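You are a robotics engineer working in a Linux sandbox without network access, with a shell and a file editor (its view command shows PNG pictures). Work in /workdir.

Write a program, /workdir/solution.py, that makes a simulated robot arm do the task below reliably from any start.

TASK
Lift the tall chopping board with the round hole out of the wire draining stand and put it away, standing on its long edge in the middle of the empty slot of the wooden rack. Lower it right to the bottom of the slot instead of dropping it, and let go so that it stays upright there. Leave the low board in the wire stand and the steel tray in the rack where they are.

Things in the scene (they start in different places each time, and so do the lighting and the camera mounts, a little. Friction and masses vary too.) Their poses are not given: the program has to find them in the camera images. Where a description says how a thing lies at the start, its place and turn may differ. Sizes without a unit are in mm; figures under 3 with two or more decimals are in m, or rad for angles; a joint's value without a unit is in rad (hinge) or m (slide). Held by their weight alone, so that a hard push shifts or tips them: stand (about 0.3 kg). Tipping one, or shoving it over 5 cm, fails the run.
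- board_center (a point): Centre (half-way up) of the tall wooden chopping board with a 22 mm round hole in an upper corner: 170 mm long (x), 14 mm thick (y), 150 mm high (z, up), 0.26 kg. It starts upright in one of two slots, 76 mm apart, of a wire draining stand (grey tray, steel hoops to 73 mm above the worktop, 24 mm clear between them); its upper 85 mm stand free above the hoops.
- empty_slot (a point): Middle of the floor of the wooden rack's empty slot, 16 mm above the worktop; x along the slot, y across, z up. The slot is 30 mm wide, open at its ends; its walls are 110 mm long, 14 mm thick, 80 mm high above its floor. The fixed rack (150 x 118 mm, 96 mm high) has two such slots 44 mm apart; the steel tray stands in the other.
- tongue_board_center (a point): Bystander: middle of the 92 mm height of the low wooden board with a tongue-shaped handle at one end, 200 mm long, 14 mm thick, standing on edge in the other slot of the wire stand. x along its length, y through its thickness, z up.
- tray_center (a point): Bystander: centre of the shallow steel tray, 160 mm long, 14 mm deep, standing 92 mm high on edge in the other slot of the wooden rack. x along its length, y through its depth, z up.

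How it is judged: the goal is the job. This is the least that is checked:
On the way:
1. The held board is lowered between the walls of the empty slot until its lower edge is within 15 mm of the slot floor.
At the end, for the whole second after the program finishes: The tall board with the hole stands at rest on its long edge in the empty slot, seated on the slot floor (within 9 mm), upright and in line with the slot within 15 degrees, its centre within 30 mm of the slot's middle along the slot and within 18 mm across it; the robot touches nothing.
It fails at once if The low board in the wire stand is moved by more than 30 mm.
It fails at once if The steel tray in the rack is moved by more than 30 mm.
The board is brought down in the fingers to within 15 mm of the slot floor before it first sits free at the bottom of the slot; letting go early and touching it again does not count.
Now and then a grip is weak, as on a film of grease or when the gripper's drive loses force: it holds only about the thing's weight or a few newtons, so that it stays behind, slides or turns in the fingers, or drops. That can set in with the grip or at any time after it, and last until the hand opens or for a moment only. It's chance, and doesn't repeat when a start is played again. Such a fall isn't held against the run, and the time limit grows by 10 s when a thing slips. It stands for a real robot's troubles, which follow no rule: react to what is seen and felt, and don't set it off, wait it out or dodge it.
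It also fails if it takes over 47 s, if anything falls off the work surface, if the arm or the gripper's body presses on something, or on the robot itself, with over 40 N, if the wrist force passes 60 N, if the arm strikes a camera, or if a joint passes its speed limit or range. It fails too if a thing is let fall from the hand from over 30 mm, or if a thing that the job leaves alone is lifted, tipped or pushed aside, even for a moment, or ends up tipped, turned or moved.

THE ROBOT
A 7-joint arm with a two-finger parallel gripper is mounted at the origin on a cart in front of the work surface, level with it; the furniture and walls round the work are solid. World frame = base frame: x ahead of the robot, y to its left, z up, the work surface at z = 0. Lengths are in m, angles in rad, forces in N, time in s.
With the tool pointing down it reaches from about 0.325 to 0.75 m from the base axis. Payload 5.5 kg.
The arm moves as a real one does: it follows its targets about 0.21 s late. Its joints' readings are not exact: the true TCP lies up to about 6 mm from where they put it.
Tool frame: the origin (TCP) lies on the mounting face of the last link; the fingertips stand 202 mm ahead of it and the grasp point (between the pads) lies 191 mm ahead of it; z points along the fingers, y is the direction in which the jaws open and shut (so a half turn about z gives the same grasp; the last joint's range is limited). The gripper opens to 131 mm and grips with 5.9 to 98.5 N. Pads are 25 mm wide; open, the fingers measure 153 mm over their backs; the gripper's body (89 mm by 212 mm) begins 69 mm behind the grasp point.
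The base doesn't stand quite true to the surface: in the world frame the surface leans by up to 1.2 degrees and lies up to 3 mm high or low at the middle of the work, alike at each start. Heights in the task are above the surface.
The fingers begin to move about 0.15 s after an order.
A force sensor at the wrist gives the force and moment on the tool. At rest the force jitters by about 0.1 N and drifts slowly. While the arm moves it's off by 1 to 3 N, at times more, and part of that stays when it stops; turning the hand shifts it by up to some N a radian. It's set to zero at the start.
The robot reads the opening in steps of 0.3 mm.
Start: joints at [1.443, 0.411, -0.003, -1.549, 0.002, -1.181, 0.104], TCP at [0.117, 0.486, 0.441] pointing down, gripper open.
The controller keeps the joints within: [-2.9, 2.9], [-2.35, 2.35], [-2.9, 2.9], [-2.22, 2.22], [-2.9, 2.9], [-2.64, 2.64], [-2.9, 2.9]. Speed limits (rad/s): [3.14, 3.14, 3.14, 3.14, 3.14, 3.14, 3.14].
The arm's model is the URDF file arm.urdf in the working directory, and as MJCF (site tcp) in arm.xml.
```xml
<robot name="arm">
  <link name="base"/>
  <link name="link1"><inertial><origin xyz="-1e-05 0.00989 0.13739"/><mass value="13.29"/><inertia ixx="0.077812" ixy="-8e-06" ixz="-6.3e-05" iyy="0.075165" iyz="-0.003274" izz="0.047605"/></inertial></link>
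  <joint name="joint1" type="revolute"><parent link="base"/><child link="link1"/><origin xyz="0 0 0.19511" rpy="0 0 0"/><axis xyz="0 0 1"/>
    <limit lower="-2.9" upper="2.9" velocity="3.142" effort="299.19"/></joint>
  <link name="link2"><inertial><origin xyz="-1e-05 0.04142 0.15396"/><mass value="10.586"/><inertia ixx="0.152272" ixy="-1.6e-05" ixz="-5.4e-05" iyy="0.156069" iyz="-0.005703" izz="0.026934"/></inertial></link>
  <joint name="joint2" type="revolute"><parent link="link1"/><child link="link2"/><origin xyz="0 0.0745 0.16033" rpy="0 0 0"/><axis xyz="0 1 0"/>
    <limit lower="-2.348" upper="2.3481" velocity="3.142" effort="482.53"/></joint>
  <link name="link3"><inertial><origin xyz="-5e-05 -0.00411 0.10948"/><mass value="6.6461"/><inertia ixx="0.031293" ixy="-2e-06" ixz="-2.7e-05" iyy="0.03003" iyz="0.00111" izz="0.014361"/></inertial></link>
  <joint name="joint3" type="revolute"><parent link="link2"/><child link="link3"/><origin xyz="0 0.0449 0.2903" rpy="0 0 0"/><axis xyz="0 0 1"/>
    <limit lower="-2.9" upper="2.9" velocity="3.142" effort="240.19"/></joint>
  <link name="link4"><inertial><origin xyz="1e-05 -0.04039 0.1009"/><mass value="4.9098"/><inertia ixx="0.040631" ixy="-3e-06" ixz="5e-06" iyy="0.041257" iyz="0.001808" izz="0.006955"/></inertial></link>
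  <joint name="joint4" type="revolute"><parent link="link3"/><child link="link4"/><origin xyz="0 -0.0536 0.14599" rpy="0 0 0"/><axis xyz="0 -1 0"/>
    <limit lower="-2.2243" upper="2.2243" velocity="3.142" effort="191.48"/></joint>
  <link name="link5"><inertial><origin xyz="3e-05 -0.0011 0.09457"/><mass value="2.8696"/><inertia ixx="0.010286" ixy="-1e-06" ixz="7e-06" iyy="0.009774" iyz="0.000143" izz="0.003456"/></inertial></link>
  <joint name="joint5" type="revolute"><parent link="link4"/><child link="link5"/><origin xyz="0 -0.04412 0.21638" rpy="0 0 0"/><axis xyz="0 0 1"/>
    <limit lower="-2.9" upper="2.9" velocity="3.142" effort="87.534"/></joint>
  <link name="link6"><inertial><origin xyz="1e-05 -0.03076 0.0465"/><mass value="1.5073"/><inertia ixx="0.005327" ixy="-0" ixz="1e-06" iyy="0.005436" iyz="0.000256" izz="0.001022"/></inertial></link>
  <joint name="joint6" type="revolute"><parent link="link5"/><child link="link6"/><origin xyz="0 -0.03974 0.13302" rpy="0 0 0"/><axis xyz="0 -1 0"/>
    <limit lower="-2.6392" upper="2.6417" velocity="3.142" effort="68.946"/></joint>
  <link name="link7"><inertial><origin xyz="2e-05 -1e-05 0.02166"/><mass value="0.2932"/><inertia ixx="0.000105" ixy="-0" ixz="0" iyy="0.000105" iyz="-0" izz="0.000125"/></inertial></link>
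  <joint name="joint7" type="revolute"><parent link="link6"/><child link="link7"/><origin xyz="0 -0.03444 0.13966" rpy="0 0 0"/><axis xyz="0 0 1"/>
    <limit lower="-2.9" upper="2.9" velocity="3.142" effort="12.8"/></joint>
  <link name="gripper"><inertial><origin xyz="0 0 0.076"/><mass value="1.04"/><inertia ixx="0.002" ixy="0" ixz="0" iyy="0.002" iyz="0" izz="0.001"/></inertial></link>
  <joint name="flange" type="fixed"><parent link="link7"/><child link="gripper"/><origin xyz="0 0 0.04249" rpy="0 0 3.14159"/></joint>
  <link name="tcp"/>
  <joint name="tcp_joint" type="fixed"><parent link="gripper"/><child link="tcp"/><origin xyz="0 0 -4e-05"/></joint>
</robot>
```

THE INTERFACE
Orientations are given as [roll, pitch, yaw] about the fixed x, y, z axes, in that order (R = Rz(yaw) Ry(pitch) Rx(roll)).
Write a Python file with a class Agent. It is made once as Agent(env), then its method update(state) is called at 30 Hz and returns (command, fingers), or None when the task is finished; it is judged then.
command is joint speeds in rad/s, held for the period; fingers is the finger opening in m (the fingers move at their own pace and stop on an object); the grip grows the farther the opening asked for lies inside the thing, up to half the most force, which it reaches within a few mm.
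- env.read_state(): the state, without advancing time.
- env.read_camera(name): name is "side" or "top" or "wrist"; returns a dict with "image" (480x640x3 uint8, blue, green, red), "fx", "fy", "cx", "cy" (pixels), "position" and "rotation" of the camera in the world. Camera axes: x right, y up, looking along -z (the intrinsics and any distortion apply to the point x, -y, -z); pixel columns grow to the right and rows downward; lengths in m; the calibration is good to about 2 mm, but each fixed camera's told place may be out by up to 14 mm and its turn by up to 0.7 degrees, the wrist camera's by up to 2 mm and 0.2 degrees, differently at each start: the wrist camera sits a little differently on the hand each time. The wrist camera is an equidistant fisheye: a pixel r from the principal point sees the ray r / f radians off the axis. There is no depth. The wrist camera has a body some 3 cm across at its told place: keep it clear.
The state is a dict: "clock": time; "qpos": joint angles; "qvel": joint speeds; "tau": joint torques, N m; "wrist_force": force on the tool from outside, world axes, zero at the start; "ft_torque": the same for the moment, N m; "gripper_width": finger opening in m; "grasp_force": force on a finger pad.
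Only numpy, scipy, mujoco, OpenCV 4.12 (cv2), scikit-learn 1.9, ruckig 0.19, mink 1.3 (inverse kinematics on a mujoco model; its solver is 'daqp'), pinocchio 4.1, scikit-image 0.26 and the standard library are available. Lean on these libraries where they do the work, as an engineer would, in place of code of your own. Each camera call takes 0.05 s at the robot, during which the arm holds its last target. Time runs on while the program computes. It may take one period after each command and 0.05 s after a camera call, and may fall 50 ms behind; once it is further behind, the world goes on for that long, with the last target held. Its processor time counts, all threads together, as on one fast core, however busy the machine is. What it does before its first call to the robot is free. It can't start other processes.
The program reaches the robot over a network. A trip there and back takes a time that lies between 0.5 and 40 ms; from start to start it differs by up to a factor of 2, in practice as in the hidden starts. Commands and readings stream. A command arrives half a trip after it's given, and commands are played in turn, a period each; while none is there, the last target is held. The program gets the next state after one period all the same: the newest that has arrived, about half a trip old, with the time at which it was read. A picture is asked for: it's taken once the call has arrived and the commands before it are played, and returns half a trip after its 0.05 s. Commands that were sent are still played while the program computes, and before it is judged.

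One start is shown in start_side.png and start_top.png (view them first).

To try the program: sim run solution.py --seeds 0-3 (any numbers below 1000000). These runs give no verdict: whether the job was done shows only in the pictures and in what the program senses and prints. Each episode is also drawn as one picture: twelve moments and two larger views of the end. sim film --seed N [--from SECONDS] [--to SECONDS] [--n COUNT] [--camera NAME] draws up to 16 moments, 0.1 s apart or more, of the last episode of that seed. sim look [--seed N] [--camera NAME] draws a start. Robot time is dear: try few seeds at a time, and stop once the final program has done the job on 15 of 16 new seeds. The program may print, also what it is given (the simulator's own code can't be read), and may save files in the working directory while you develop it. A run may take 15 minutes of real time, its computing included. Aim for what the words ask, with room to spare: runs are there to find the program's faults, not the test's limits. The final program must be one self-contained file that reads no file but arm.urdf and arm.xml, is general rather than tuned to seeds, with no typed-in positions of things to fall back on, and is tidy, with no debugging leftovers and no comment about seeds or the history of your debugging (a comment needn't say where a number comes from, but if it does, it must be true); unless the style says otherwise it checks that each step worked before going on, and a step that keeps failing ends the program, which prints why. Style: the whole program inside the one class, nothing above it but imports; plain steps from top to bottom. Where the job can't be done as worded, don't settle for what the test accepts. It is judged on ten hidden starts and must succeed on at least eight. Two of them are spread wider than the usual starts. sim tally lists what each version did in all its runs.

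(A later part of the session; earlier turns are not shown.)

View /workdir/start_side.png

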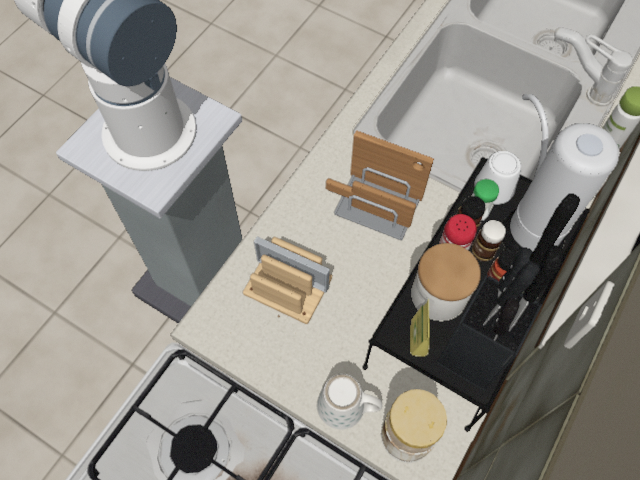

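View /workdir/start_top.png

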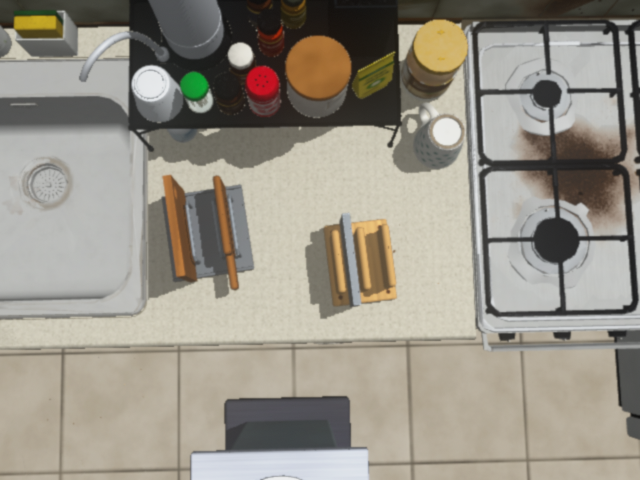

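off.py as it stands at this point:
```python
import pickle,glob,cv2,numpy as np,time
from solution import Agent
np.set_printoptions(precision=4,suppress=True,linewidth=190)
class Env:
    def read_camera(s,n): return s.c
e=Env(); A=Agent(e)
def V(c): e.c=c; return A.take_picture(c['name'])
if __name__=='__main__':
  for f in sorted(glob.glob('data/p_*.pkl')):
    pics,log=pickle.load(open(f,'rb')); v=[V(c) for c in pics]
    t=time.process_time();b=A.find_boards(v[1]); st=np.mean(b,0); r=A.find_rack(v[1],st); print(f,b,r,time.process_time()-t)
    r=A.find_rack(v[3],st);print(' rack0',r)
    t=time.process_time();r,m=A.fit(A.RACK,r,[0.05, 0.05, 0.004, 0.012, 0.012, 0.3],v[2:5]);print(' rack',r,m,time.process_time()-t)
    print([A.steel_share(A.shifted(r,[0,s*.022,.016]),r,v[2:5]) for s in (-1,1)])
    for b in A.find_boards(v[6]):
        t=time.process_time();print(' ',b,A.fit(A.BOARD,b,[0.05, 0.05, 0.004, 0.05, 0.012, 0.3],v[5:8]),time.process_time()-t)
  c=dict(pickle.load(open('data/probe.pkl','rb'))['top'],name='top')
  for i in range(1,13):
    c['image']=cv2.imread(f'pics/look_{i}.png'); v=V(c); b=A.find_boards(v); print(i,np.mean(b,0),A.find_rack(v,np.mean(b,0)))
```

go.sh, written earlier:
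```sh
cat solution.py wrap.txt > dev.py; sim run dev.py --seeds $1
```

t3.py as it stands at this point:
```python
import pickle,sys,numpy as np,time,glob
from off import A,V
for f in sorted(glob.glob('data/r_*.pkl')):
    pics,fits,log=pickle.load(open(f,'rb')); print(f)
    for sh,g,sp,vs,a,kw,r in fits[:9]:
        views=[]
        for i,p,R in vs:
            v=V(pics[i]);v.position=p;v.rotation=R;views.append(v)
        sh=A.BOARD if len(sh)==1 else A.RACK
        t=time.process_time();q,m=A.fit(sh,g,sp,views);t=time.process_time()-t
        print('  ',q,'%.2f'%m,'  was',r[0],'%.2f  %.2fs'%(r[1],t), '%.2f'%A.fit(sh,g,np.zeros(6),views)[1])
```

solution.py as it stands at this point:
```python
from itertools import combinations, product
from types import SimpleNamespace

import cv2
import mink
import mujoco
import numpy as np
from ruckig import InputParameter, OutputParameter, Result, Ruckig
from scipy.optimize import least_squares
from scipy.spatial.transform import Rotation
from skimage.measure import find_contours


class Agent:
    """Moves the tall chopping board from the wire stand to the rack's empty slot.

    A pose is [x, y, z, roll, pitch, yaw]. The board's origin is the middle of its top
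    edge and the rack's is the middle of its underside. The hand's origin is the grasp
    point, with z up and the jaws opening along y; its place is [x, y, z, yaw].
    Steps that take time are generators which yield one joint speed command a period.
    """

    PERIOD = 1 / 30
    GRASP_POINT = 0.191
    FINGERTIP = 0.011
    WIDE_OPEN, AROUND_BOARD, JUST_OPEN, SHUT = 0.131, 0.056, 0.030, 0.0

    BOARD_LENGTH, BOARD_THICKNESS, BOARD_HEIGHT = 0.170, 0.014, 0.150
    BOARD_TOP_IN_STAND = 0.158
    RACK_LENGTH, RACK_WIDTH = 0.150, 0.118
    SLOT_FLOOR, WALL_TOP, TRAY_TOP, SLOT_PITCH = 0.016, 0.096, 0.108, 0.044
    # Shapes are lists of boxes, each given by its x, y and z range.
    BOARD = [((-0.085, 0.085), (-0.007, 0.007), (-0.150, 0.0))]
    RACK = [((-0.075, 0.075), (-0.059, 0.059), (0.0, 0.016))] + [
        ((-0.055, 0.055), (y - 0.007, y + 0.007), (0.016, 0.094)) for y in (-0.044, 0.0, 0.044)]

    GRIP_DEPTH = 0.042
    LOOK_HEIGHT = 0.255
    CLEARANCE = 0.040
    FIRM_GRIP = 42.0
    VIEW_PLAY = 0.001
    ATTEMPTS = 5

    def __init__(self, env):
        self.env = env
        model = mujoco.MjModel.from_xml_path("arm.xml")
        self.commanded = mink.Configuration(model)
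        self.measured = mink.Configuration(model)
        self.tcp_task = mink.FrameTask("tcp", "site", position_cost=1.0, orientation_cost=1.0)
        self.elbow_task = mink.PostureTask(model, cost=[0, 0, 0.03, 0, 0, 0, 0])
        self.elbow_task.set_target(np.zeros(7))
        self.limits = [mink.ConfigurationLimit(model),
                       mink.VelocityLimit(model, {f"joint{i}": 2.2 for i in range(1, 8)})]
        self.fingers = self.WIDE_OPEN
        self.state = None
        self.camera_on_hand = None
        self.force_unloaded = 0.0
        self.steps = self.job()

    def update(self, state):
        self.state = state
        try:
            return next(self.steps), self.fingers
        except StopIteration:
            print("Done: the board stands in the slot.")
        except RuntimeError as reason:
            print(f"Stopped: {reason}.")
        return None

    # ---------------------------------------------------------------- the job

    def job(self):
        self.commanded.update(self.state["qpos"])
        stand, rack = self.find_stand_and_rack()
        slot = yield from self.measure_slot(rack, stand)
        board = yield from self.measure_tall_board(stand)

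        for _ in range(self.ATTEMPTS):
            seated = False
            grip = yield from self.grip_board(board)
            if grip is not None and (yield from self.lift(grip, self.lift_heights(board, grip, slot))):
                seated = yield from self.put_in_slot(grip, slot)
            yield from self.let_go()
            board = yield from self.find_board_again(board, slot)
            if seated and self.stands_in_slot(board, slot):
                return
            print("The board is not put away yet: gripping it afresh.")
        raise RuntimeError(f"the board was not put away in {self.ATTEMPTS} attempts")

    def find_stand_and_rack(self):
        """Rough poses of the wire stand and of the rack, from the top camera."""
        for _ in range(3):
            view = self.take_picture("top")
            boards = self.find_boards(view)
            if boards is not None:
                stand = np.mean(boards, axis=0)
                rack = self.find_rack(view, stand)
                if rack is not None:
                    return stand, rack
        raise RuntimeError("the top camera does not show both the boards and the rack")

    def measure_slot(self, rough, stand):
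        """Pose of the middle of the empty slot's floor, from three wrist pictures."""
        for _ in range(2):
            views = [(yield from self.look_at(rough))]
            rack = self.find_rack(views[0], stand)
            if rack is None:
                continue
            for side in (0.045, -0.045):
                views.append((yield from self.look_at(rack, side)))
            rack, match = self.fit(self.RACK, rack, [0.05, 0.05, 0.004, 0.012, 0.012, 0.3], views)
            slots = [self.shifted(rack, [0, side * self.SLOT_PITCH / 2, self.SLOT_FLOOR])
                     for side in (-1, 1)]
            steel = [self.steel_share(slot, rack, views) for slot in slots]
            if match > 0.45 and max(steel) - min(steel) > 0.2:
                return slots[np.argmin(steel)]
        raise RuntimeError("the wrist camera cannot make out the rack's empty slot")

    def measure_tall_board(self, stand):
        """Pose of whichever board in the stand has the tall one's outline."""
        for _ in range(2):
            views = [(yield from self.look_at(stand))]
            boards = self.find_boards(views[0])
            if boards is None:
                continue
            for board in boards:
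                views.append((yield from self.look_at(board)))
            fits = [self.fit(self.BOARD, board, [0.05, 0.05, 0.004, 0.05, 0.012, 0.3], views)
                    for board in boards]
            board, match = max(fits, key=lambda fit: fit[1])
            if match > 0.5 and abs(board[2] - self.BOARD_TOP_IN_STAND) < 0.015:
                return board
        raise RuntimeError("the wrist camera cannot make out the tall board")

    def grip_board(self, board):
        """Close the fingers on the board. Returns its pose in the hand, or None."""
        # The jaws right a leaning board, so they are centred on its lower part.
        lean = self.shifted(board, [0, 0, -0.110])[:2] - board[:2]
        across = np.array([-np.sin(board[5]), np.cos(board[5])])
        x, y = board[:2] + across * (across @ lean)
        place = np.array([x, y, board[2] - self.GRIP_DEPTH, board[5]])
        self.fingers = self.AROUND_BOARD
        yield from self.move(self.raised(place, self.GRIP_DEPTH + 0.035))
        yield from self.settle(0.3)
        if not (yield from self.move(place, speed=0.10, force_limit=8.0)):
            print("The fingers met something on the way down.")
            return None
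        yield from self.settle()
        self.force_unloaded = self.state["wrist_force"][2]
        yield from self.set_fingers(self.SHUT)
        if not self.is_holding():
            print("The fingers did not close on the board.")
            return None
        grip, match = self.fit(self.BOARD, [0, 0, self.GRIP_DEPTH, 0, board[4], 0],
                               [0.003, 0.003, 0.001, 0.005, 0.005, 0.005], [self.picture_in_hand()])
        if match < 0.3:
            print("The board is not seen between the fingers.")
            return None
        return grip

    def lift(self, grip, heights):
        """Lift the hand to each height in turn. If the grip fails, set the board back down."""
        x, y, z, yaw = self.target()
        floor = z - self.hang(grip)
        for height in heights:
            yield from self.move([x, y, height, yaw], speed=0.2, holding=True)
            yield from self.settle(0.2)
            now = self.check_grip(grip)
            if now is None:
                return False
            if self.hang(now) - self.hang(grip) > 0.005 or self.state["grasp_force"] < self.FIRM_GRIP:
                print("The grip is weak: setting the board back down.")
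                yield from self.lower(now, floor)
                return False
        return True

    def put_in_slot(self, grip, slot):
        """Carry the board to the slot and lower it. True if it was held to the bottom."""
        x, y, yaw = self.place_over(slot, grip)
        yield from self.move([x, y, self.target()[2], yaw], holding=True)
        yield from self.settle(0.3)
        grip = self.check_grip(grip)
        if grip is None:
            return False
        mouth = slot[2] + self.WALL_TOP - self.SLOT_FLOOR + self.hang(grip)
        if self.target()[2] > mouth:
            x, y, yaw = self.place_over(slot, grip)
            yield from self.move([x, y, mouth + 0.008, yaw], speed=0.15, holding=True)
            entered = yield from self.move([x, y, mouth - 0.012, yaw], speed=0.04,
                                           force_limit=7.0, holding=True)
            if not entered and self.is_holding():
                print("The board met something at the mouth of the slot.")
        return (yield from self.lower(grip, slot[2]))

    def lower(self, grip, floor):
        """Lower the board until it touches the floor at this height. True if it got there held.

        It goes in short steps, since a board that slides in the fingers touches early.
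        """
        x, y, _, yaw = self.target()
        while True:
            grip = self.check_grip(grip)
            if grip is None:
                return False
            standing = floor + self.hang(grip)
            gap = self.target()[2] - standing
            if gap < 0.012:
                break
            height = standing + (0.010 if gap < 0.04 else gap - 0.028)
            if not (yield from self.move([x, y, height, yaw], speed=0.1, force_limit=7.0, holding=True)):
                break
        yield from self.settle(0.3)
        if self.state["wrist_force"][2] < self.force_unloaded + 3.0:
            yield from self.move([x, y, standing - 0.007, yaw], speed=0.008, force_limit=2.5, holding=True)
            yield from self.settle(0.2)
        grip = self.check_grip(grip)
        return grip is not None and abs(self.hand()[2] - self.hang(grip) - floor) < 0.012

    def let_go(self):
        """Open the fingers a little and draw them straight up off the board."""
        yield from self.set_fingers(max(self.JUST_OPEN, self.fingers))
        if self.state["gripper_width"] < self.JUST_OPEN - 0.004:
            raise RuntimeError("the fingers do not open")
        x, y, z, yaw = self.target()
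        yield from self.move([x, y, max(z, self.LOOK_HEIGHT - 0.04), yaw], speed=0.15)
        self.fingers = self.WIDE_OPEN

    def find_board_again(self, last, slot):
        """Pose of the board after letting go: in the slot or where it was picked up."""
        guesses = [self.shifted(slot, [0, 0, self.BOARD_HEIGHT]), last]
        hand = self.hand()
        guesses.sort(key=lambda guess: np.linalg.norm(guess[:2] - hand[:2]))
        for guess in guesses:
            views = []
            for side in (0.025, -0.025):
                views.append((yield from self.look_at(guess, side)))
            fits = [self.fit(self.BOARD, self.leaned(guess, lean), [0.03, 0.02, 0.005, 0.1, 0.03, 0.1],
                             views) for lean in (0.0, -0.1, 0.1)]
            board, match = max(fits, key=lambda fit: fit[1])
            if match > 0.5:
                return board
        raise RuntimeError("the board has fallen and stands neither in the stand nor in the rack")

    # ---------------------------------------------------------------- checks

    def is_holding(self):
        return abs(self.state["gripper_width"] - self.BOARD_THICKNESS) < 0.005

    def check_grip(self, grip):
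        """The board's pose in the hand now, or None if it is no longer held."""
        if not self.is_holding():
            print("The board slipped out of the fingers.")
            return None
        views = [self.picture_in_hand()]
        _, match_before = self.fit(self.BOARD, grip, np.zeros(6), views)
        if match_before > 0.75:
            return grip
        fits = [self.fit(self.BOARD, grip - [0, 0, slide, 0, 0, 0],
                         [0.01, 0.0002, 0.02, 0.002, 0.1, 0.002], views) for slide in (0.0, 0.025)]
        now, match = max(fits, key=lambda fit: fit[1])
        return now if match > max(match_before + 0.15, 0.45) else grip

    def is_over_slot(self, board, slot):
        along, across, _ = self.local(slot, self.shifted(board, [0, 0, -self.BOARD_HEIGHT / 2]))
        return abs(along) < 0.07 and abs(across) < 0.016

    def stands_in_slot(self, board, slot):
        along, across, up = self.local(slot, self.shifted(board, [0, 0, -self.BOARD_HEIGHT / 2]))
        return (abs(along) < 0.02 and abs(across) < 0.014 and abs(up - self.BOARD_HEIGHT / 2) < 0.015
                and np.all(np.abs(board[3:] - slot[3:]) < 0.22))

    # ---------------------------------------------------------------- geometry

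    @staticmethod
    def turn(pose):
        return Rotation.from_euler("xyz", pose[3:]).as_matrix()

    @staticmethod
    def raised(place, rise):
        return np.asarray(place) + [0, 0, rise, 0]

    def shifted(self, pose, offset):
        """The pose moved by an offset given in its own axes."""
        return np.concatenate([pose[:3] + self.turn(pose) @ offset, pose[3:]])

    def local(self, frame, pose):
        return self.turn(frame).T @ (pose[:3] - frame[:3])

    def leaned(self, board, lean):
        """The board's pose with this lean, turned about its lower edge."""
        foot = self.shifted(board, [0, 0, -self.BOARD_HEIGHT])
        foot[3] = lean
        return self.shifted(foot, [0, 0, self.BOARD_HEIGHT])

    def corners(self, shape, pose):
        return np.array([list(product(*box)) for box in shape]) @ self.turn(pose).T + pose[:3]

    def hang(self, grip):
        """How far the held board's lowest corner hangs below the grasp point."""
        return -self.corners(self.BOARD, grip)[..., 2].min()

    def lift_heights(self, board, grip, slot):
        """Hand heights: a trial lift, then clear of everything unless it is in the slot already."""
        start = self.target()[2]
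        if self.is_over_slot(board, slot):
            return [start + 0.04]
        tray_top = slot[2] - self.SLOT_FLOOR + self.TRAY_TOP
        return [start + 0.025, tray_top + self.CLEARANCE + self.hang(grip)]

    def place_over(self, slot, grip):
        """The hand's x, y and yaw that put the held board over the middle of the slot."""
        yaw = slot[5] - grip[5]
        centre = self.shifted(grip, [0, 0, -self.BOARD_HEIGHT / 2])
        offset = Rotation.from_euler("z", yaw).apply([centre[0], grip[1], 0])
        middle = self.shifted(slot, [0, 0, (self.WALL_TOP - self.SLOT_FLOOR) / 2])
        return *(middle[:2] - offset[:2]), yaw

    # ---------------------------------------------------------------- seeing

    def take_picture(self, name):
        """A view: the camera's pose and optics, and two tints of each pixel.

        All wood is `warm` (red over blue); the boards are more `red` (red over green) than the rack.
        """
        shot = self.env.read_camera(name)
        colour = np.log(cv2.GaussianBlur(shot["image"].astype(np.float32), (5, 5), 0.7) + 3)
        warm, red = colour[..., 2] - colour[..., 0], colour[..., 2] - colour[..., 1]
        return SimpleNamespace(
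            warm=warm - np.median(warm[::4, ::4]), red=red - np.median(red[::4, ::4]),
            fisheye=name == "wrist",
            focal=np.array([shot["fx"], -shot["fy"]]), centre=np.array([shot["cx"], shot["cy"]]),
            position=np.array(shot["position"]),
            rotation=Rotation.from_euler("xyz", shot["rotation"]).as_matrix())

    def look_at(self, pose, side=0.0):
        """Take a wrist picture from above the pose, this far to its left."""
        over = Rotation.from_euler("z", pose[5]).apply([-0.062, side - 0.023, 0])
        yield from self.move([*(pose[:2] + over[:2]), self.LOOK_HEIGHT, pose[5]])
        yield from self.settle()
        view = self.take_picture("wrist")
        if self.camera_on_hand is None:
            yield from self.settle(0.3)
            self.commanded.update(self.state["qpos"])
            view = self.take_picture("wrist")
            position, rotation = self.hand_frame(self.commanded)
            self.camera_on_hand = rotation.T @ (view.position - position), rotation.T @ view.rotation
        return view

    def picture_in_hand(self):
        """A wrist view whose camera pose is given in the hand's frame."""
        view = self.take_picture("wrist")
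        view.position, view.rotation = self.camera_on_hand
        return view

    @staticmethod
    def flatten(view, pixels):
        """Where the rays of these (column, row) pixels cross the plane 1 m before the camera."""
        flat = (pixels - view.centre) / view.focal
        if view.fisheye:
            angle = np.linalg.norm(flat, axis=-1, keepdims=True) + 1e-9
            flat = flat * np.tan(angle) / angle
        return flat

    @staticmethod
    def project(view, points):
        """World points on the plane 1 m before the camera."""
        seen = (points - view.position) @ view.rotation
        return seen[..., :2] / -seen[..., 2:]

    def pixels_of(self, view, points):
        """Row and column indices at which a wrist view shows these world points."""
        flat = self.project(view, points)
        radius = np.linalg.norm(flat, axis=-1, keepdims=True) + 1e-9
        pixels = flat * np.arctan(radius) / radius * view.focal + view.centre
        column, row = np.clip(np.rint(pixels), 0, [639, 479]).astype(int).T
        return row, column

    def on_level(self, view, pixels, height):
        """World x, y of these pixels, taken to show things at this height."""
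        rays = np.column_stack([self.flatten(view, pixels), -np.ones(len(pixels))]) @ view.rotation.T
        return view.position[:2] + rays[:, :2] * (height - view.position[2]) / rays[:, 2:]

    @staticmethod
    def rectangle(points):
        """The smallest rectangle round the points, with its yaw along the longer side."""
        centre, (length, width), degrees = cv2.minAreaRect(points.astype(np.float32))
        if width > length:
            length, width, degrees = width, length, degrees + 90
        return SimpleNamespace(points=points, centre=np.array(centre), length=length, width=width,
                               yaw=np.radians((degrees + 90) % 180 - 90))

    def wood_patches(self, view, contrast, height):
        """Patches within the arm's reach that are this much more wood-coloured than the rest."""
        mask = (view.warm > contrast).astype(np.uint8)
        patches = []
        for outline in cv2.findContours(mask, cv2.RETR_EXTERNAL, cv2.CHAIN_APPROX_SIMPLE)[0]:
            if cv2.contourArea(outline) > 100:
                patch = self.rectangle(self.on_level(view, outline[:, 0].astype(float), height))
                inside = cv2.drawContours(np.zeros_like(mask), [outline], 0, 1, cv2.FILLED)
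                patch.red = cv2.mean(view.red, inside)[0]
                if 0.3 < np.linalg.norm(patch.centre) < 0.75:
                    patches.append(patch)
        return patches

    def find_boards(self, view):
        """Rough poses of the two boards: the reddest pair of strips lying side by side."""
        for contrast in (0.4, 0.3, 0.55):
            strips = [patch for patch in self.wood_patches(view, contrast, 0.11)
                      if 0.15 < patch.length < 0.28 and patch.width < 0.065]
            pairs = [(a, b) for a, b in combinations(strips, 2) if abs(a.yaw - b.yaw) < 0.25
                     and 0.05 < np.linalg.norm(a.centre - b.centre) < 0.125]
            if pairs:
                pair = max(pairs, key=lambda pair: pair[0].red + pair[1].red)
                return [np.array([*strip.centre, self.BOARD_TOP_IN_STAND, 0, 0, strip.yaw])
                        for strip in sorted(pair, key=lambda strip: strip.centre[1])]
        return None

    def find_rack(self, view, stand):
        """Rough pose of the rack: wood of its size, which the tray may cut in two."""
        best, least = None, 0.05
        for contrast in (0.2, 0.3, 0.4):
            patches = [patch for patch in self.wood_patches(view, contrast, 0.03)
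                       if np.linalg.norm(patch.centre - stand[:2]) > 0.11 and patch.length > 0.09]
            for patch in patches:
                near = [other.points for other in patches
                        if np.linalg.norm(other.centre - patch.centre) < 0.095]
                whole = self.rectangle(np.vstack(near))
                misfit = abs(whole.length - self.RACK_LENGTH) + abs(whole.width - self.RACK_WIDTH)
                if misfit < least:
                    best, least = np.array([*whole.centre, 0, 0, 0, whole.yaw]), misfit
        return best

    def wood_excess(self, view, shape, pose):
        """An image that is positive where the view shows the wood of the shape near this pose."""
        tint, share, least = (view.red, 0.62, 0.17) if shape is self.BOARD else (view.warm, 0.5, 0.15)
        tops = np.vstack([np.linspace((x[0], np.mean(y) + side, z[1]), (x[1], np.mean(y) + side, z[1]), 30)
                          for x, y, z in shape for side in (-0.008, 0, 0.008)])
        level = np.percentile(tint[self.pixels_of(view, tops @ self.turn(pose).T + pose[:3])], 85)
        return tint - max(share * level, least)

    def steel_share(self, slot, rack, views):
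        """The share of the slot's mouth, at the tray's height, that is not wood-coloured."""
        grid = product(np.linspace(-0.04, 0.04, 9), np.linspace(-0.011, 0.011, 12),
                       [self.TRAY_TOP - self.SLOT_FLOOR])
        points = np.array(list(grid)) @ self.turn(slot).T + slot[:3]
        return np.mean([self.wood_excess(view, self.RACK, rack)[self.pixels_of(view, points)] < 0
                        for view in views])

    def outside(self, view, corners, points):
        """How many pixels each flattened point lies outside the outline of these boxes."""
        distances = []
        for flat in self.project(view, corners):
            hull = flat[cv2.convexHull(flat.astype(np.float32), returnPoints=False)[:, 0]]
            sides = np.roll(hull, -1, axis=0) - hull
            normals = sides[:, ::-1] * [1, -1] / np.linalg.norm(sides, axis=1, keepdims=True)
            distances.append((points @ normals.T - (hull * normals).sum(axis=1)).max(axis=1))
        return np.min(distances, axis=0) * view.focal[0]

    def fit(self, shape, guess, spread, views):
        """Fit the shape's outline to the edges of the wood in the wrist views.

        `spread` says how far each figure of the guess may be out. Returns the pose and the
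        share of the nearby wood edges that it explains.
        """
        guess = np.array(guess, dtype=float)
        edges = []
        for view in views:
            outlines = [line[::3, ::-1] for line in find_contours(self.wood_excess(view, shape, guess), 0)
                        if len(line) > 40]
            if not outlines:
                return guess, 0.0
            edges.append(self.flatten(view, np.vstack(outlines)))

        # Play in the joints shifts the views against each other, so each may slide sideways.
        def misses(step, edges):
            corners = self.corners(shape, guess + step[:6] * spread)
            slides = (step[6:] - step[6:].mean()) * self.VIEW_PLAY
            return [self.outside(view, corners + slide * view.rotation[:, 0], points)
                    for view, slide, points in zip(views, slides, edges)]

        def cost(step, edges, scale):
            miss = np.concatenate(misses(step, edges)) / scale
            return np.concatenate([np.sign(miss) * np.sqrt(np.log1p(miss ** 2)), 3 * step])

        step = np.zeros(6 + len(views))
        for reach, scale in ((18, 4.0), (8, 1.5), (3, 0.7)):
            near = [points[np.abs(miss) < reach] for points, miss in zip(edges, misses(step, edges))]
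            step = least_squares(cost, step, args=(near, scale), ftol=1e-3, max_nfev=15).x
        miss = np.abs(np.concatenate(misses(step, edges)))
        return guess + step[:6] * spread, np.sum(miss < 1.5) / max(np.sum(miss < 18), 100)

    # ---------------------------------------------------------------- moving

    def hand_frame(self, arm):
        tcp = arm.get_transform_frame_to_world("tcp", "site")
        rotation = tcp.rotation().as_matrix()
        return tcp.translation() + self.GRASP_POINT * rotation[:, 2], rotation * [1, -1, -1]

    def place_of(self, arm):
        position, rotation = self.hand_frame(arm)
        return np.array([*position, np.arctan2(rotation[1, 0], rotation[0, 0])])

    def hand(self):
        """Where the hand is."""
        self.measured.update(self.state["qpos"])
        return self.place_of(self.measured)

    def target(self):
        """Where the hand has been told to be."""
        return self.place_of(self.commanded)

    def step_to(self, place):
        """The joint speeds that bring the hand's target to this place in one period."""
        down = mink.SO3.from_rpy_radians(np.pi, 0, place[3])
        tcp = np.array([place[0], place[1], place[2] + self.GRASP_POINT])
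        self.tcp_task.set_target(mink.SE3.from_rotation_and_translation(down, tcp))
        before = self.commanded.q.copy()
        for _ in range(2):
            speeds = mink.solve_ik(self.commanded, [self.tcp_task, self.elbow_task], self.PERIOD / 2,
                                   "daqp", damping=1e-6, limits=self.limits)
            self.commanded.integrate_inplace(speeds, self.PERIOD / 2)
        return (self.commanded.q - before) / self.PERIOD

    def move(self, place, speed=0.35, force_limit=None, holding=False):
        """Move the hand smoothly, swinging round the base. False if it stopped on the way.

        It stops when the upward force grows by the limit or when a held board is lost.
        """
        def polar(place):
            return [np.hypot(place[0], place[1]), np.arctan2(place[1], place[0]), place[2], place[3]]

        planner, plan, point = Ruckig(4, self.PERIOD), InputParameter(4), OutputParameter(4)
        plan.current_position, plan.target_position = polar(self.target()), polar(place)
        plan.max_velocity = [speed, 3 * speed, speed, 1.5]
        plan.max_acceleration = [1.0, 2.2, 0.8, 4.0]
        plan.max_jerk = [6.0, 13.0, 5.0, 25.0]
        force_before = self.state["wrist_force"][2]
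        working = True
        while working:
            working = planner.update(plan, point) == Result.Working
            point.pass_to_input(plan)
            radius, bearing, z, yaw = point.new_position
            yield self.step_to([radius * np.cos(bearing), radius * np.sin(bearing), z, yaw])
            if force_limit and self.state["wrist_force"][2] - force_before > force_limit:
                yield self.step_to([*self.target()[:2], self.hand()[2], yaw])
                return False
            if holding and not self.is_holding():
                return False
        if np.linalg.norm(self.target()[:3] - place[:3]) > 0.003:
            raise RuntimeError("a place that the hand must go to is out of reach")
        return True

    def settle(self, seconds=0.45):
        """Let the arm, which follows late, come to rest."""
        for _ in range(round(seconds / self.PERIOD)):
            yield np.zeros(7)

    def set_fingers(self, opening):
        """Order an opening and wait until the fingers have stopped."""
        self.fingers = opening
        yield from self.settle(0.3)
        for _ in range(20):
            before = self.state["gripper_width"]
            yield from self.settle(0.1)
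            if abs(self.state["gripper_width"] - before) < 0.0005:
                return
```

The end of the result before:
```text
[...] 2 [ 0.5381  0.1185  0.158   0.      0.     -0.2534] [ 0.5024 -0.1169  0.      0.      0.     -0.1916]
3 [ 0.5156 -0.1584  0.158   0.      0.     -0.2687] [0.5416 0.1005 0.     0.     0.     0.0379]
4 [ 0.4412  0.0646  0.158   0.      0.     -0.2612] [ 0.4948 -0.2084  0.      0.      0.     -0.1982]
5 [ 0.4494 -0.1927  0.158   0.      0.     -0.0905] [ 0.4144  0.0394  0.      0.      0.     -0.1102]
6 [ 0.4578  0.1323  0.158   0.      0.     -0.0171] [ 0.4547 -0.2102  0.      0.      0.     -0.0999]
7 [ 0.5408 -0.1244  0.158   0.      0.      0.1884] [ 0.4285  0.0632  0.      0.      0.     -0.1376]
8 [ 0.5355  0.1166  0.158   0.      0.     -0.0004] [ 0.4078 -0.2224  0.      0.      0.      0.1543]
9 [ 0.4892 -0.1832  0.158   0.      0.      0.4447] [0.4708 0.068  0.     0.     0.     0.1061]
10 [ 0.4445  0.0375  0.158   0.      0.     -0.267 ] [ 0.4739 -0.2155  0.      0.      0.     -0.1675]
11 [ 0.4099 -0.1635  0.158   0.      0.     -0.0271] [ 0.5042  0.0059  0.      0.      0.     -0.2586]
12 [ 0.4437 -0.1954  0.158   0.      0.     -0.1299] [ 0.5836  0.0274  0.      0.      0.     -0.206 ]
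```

```bash
cd /workdir; python - <<'E'
s=open('solution.py').read()
def between(a,b,new):
    global s
    i=s.index(a); j=s.index(b,i); s=s[:i]+new+s[j:]
def rep(a,b):
    global s
    assert a in s,a; s=s.replace(a,b)
rep("        self.force_unloaded = 0.0\n","")
rep("        self.force_unloaded = self.state[\"wrist_force\"][2]\n","")
between("        mouth = slot[2] +","    def let_go(",'''        if not self.is_in_mouth(grip, slot):
            yield from self.enter_slot(grip, slot)
        return (yield from self.lower(grip, slot[2]))

    def enter_slot(self, grip, slot):
        """Bring the board's lower edge gently in between the walls."""
        mouth = slot[2] + self.WALL_TOP - self.SLOT_FLOOR + self.hang(grip)
        for side in (0.0, 0.005, -0.005):
            x, y, yaw = self.place_over(self.shifted(slot, [0, side, 0]), grip)
            yield from self.move([x, y, mouth + 0.008, yaw], speed=0.15, holding=True)
            entered = yield from self.move([x, y, mouth - 0.012, yaw], speed=0.04,
                                           force_limit=7.0, holding=True)
            if entered or not self.is_holding():
                return
            yield from self.move([x, y, mouth + 0.008, yaw], speed=0.15)
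        raise RuntimeError("the board does not go into the slot")

    def lower(self, grip, floor):
        """Lower the board until it touches the floor at this height. True if it got there held."""
        x, y, _, yaw = self.target()
        # Short steps with a look in between: a board that slides in the fingers touches early.
        for gap in (0.090, 0.060, 0.032, 0.010):
            if self.target()[2] - self.hang(grip) - floor < gap + 0.012:
                continue
            grip = self.check_grip(grip)
            if grip is None:
                return False
            height = min(floor + self.hang(grip) + gap, self.target()[2])
            if not (yield from self.move([x, y, height, yaw], speed=0.12, force_limit=7.0, holding=True)):
                yield from self.move(self.raised(self.target(), 0.004), holding=True)
                break
        yield from self.settle(0.3)
        hanging = self.state["wrist_force"][2]
        for _ in range(3):
            went_through = yield from self.move([x, y, floor + self.hang(grip) - 0.007, yaw], speed=0.008,
                                                force_limit=2.5, holding=True)
            yield from self.settle(0.2)
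            if went_through or self.state["wrist_force"][2] > hanging + 1.5:
                break
        grip = self.check_grip(grip)
        return grip is not None and abs(self.hand()[2] - self.hang(grip) - floor) < 0.012

''')
rep("if not self.is_in_mouth(grip, slot):","if self.target()[2] - self.hang(grip) > slot[2] + self.WALL_TOP - self.SLOT_FLOOR:")
rep('''            fits = [self.fit(self.BOARD, board, [0.05, 0.05, 0.004, 0.05, 0.012, 0.3], views)
                    for board in boards]
            board, match = max(fits, key=lambda fit: fit[1])
            if match > 0.5 and''','''            fits = [self.fit(self.BOARD, board, [0.05, 0.05, 0.004, 0.03, 0.012, 0.3], views)
                    for board in boards]
            board, match = max(fits, key=lambda fit: fit[1] * self.top_edge_seen(fit[0], views))
            if match > 0.45 and''')
rep("    def outside(",'''    def top_edge_seen(self, board, views):
        """The least share, over the views, of the tall board's top edge that shows as wood."""
        points = np.linspace([-0.08, 0, 0], [0.08, 0, 0], 40) @ self.turn(board).T + board[:3]
        return min(np.mean(self.wood_excess(view, self.BOARD, board)[self.pixels_of(view, points)] > 0)
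                   for view in views)

    def outside(''')
open('solution.py','w').write(s)
E
cat > t4.py <<'E'
import pickle,sys,numpy as np,time,glob
from off import A,V
for f in sorted(glob.glob('data/r_*.pkl')):
    pics,fits,log=pickle.load(open(f,'rb')); o=[]
    for sh,g,sp,vs,a,kw,r in fits[1:3]:
        views=[V(pics[i]) for i,p,R in vs]
        q,m=A.fit(A.BOARD,g,[0.05, 0.05, 0.004, 0.03, 0.012, 0.3],views); o.append('%.2f %.2f z%.3f'%(m,A.top_edge_seen(q,views),q[2]))
    print(f,o)
E
python t4.py
sed -i 's/        print(f"{s.state/        if np.any(spread): print(f"{s.state/' wrap.txt; sh go.sh 6-9
```

```text
data/r_322676.pkl ['0.83 1.00 z0.151', '0.33 0.00 z0.157']
data/r_441740.pkl ['0.37 0.00 z0.157', '0.92 1.00 z0.153']
data/r_529078.pkl ['0.93 1.00 z0.152', '0.46 0.00 z0.155']
data/r_529861.pkl ['0.65 1.00 z0.157', '0.46 0.00 z0.153']
data/r_888762.pkl ['0.40 0.00 z0.159', '0.90 0.93 z0.156']
seed 6: ran (27.27 s, 0.16 s of it while the program computed)
  peaks (forces smoothed over 0.04 s; joint_speed as a share of its limit): {'wrist_N': 13.33, 'joint_speed': 0.33}
  printed:
    5.88 fit 4 [ 0.4725 -0.2327 -0.004  -0.0162  0.0012 -0.0625] 0.73
    10.39 fit 1 [ 0.4749  0.0793  0.1526 -0.0289 -0.0023 -0.0009] 0.91
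    10.39 fit 1 [ 0.4588  0.1519  0.1572  0.02   -0.     -0.0263] 0.36
    13.73 fit 1 [ 0.0003 -0.0017  0.0422  0.0035 -0.0003  0.0012] 0.90
    17.48 fit 1 [ 0.0004 -0.0017  0.0428  0.0044  0.0044  0.0013] 0.35
    17.48 fit 1 [ 0.0004 -0.0017  0.0427  0.0046  0.0049  0.0012] 0.41
    18.93 fit 1 [ 0.0004 -0.0016  0.0427  0.0048  0.0043  0.0015] 0.59
    18.93 fit 1 [ 0.0004 -0.0016  0.0426  0.0053  0.0052  0.0014] 0.71
    19.64 fit 1 [ 0.0002 -0.0016  0.044   0.0052  0.0018  0.0013] 0.60
    19.64 fit 1 [ 0.0002 -0.0016  0.0439  0.0055  0.0025  0.0012] 0.65
    21.89 fit 1 [ 0.0002 -0.0016  0.0446  0.0056  0.0041  0.0015] 0.62
    21.89 fit 1 [ 0.0003 -0.0016  0.0441  0.0055  0.0043  0.0012] 0.75
    25.78 fit 1 [ 0.4731 -0.2052  0.1643 -0.0191  0.0089 -0.0634] 0.84
    25.78 fit 1 [ 0.4732 -0.205   0.1655 -0.0212  0.008  -0.0634] 0.69
    25.78 fit 1 [ 0.4718 -0.2161  0.1674  0.1084 -0.0042 -0.0621] 0.37
    Done: the board stands in the slot.
    log 285634
seed 7: ran (26.39 s, 0.09 s of it while the program computed)
  peaks (forces smoothed over 0.04 s; joint_speed as a share of its limit): {'wrist_N': 10.87, 'joint_speed': 0.33}
  printed:
    5.46 fit 4 [ 0.4392  0.0282 -0.0082 -0.02    0.0002 -0.1367] 0.76
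    9.36 fit 1 [ 0.5505 -0.1974  0.1581 -0.0389  0.0005  0.2081] 0.34
    9.36 fit 1 [ 0.5474 -0.1195  0.1541 -0.0134  0.0104  0.1808] 0.91
    12.64 fit 1 [ 0.0023 -0.0002  0.0416 -0.0089  0.012   0.0016] 0.87
    14.78 fit 1 [ 0.0023 -0.0001  0.0423 -0.0088  0.0145  0.0014] 0.65
    14.78 fit 1 [ 0.0023 -0.0002  0.0422 -0.0087  0.0144  0.0014] 0.64
    20.89 fit 1 [ 0.0019 -0.      0.0429 -0.0067  0.0135  0.0019] 0.76
    20.89 fit 1 [ 0.0019 -0.0001  0.0428 -0.0068  0.0129  0.0019] 0.80
    24.90 fit 1 [ 0.4358  0.0091  0.1607 -0.0204  0.0055 -0.1387] 0.93
    24.90 fit 1 [ 0.4371  0.0124  0.1571 -0.0521 -0.0035 -0.1654] 0.27
    24.90 fit 1 [ 0.4344  0.0012  0.1605  0.0987  0.0009 -0.128 ] 0.23
    Done: the board stands in the slot.
    log 352392
seed 8: ran (27.05 s, 0.12 s of it while the program computed)
  peaks (forces smoothed over 0.04 s; joint_speed as a share of its limit): {'wrist_N': 7.95, 'joint_speed': 0.36}
  printed:
    5.88 fit 4 [ 0.432  -0.2421 -0.0047 -0.0166  0.0056  0.1434] 0.69
    10.18 fit 1 [ 0.5738  0.0627  0.1617 -0.0243  0.0012 -0.0026] 0.46
    10.18 fit 1 [ 0.5737  0.1415  0.1503 -0.0097  0.0006 -0.0108] 0.90
    13.46 fit 1 [ 0.0009 -0.0001  0.0416 -0.0085  0.0022  0.0011] 0.87
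    15.60 fit 1 [ 0.001  -0.0002  0.0414 -0.0089  0.0045  0.001 ] 0.65
    15.60 fit 1 [ 0.001  -0.0002  0.0414 -0.0089  0.0049  0.0011] 0.66
    17.30 fit 1 [ 0.001  -0.      0.0424 -0.0066  0.003   0.0009] 0.62
    17.30 fit 1 [ 0.001  -0.0001  0.0421 -0.0066  0.0034  0.0009] 0.75
    25.62 fit 1 [ 0.4283 -0.217   0.1644 -0.0203  0.0158  0.1354] 0.76
    25.62 fit 1 [ 0.4283 -0.2168  0.1645 -0.0216  0.0179  0.1365] 0.58
    25.62 fit 1 [ 0.4296 -0.2274  0.1643  0.0765  0.0046  0.1404] 0.31
    Done: the board stands in the slot.
    log 876431
seed 9: ran (29.25 s, 0.18 s of it while the program computed)
  peaks (forces smoothed over 0.04 s; joint_speed as a share of its limit): {'wrist_N': 6.9, 'joint_speed': 0.37}
  printed:
    5.29 fit 4 [ 0.4919  0.0717 -0.008  -0.0222  0.0008  0.1374] 0.78
    9.40 fit 1 [ 0.5351 -0.2157  0.1576 -0.0075  0.0051  0.4644] 0.75
    9.40 fit 1 [ 0.4882 -0.1542  0.158   0.037  -0.0013  0.4687] 0.30
    12.73 fit 1 [ 0.0013 -0.0013  0.0416 -0.0079  0.0061  0.0032] 0.71
    13.59 fit 1 [ 0.0014 -0.0013  0.0419 -0.0081  0.0127  0.003 ] 0.74
    13.59 fit 1 [ 0.0014 -0.0014  0.0418 -0.0081  0.0117  0.003 ] 0.74
    14.84 fit 1 [ 0.0014 -0.0014  0.0416 -0.0085  0.0104  0.003 ] 0.74
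    14.84 fit 1 [ 0.0014 -0.0014  0.0415 -0.0085  0.0094  0.003 ] 0.74
    16.36 fit 1 [ 0.0014 -0.0013  0.0421 -0.0077  0.0101  0.0032] 0.51
    16.36 fit 1 [ 0.0014 -0.0013  0.0419 -0.0077  0.0091  0.0032] 0.50
    17.82 fit 1 [ 0.0014 -0.0013  0.0423 -0.0078  0.0118  0.0032] 0.51
    17.82 fit 1 [ 0.0013 -0.0013  0.0421 -0.0075  0.0106  0.0033] 0.49
    18.53 fit 1 [ 0.0014 -0.0013  0.0423 -0.0077  0.0121  0.0032] 0.55
    18.53 fit 1 [ 0.0014 -0.0013  0.0421 -0.0077  0.0113  0.0032] 0.49
    20.92 fit 1 [ 0.0012 -0.0013  0.0447 -0.008   0.0366  0.0032] 0.46
    20.92 fit 1 [ 0.0012 -0.0013  0.0438 -0.0074  0.0239  0.0033] 0.37
    24.89 fit 1 [ 0.4941  0.0549  0.1612 -0.0075  0.0101  0.1351] 0.25
    24.89 fit 1 [ 0.4929  0.0604  0.1618 -0.1624 -0.0099  0.1832] 0.25
    24.89 fit 1 [ 0.4957  0.0403  0.1579  0.147  -0.0034  0.1387] 0.15
    27.84 fit 1 [ 0.5356 -0.2167  0.1576  0.      0.0051  0.4644] 0.00
    27.84 fit 1 [ 0.5289 -0.2033  0.1568 -0.1     0.0051  0.4644] 0.00
    27.84 fit 1 [ 0.5423 -0.2301  0.1568  0.1     0.0051  0.4644] 0.00
    Stopped: the board has fallen and stands neither in the stand nor in the rack.
    log 224617
seed 6 drawn, picture: /workdir/pics/film_15_6.png
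seed 7 drawn, picture: /workdir/pics/film_15_7.png
seed 8 drawn, picture: /workdir/pics/film_15_8.png
seed 9 drawn, picture: /workdir/pics/film_15_9.png
4 run
```

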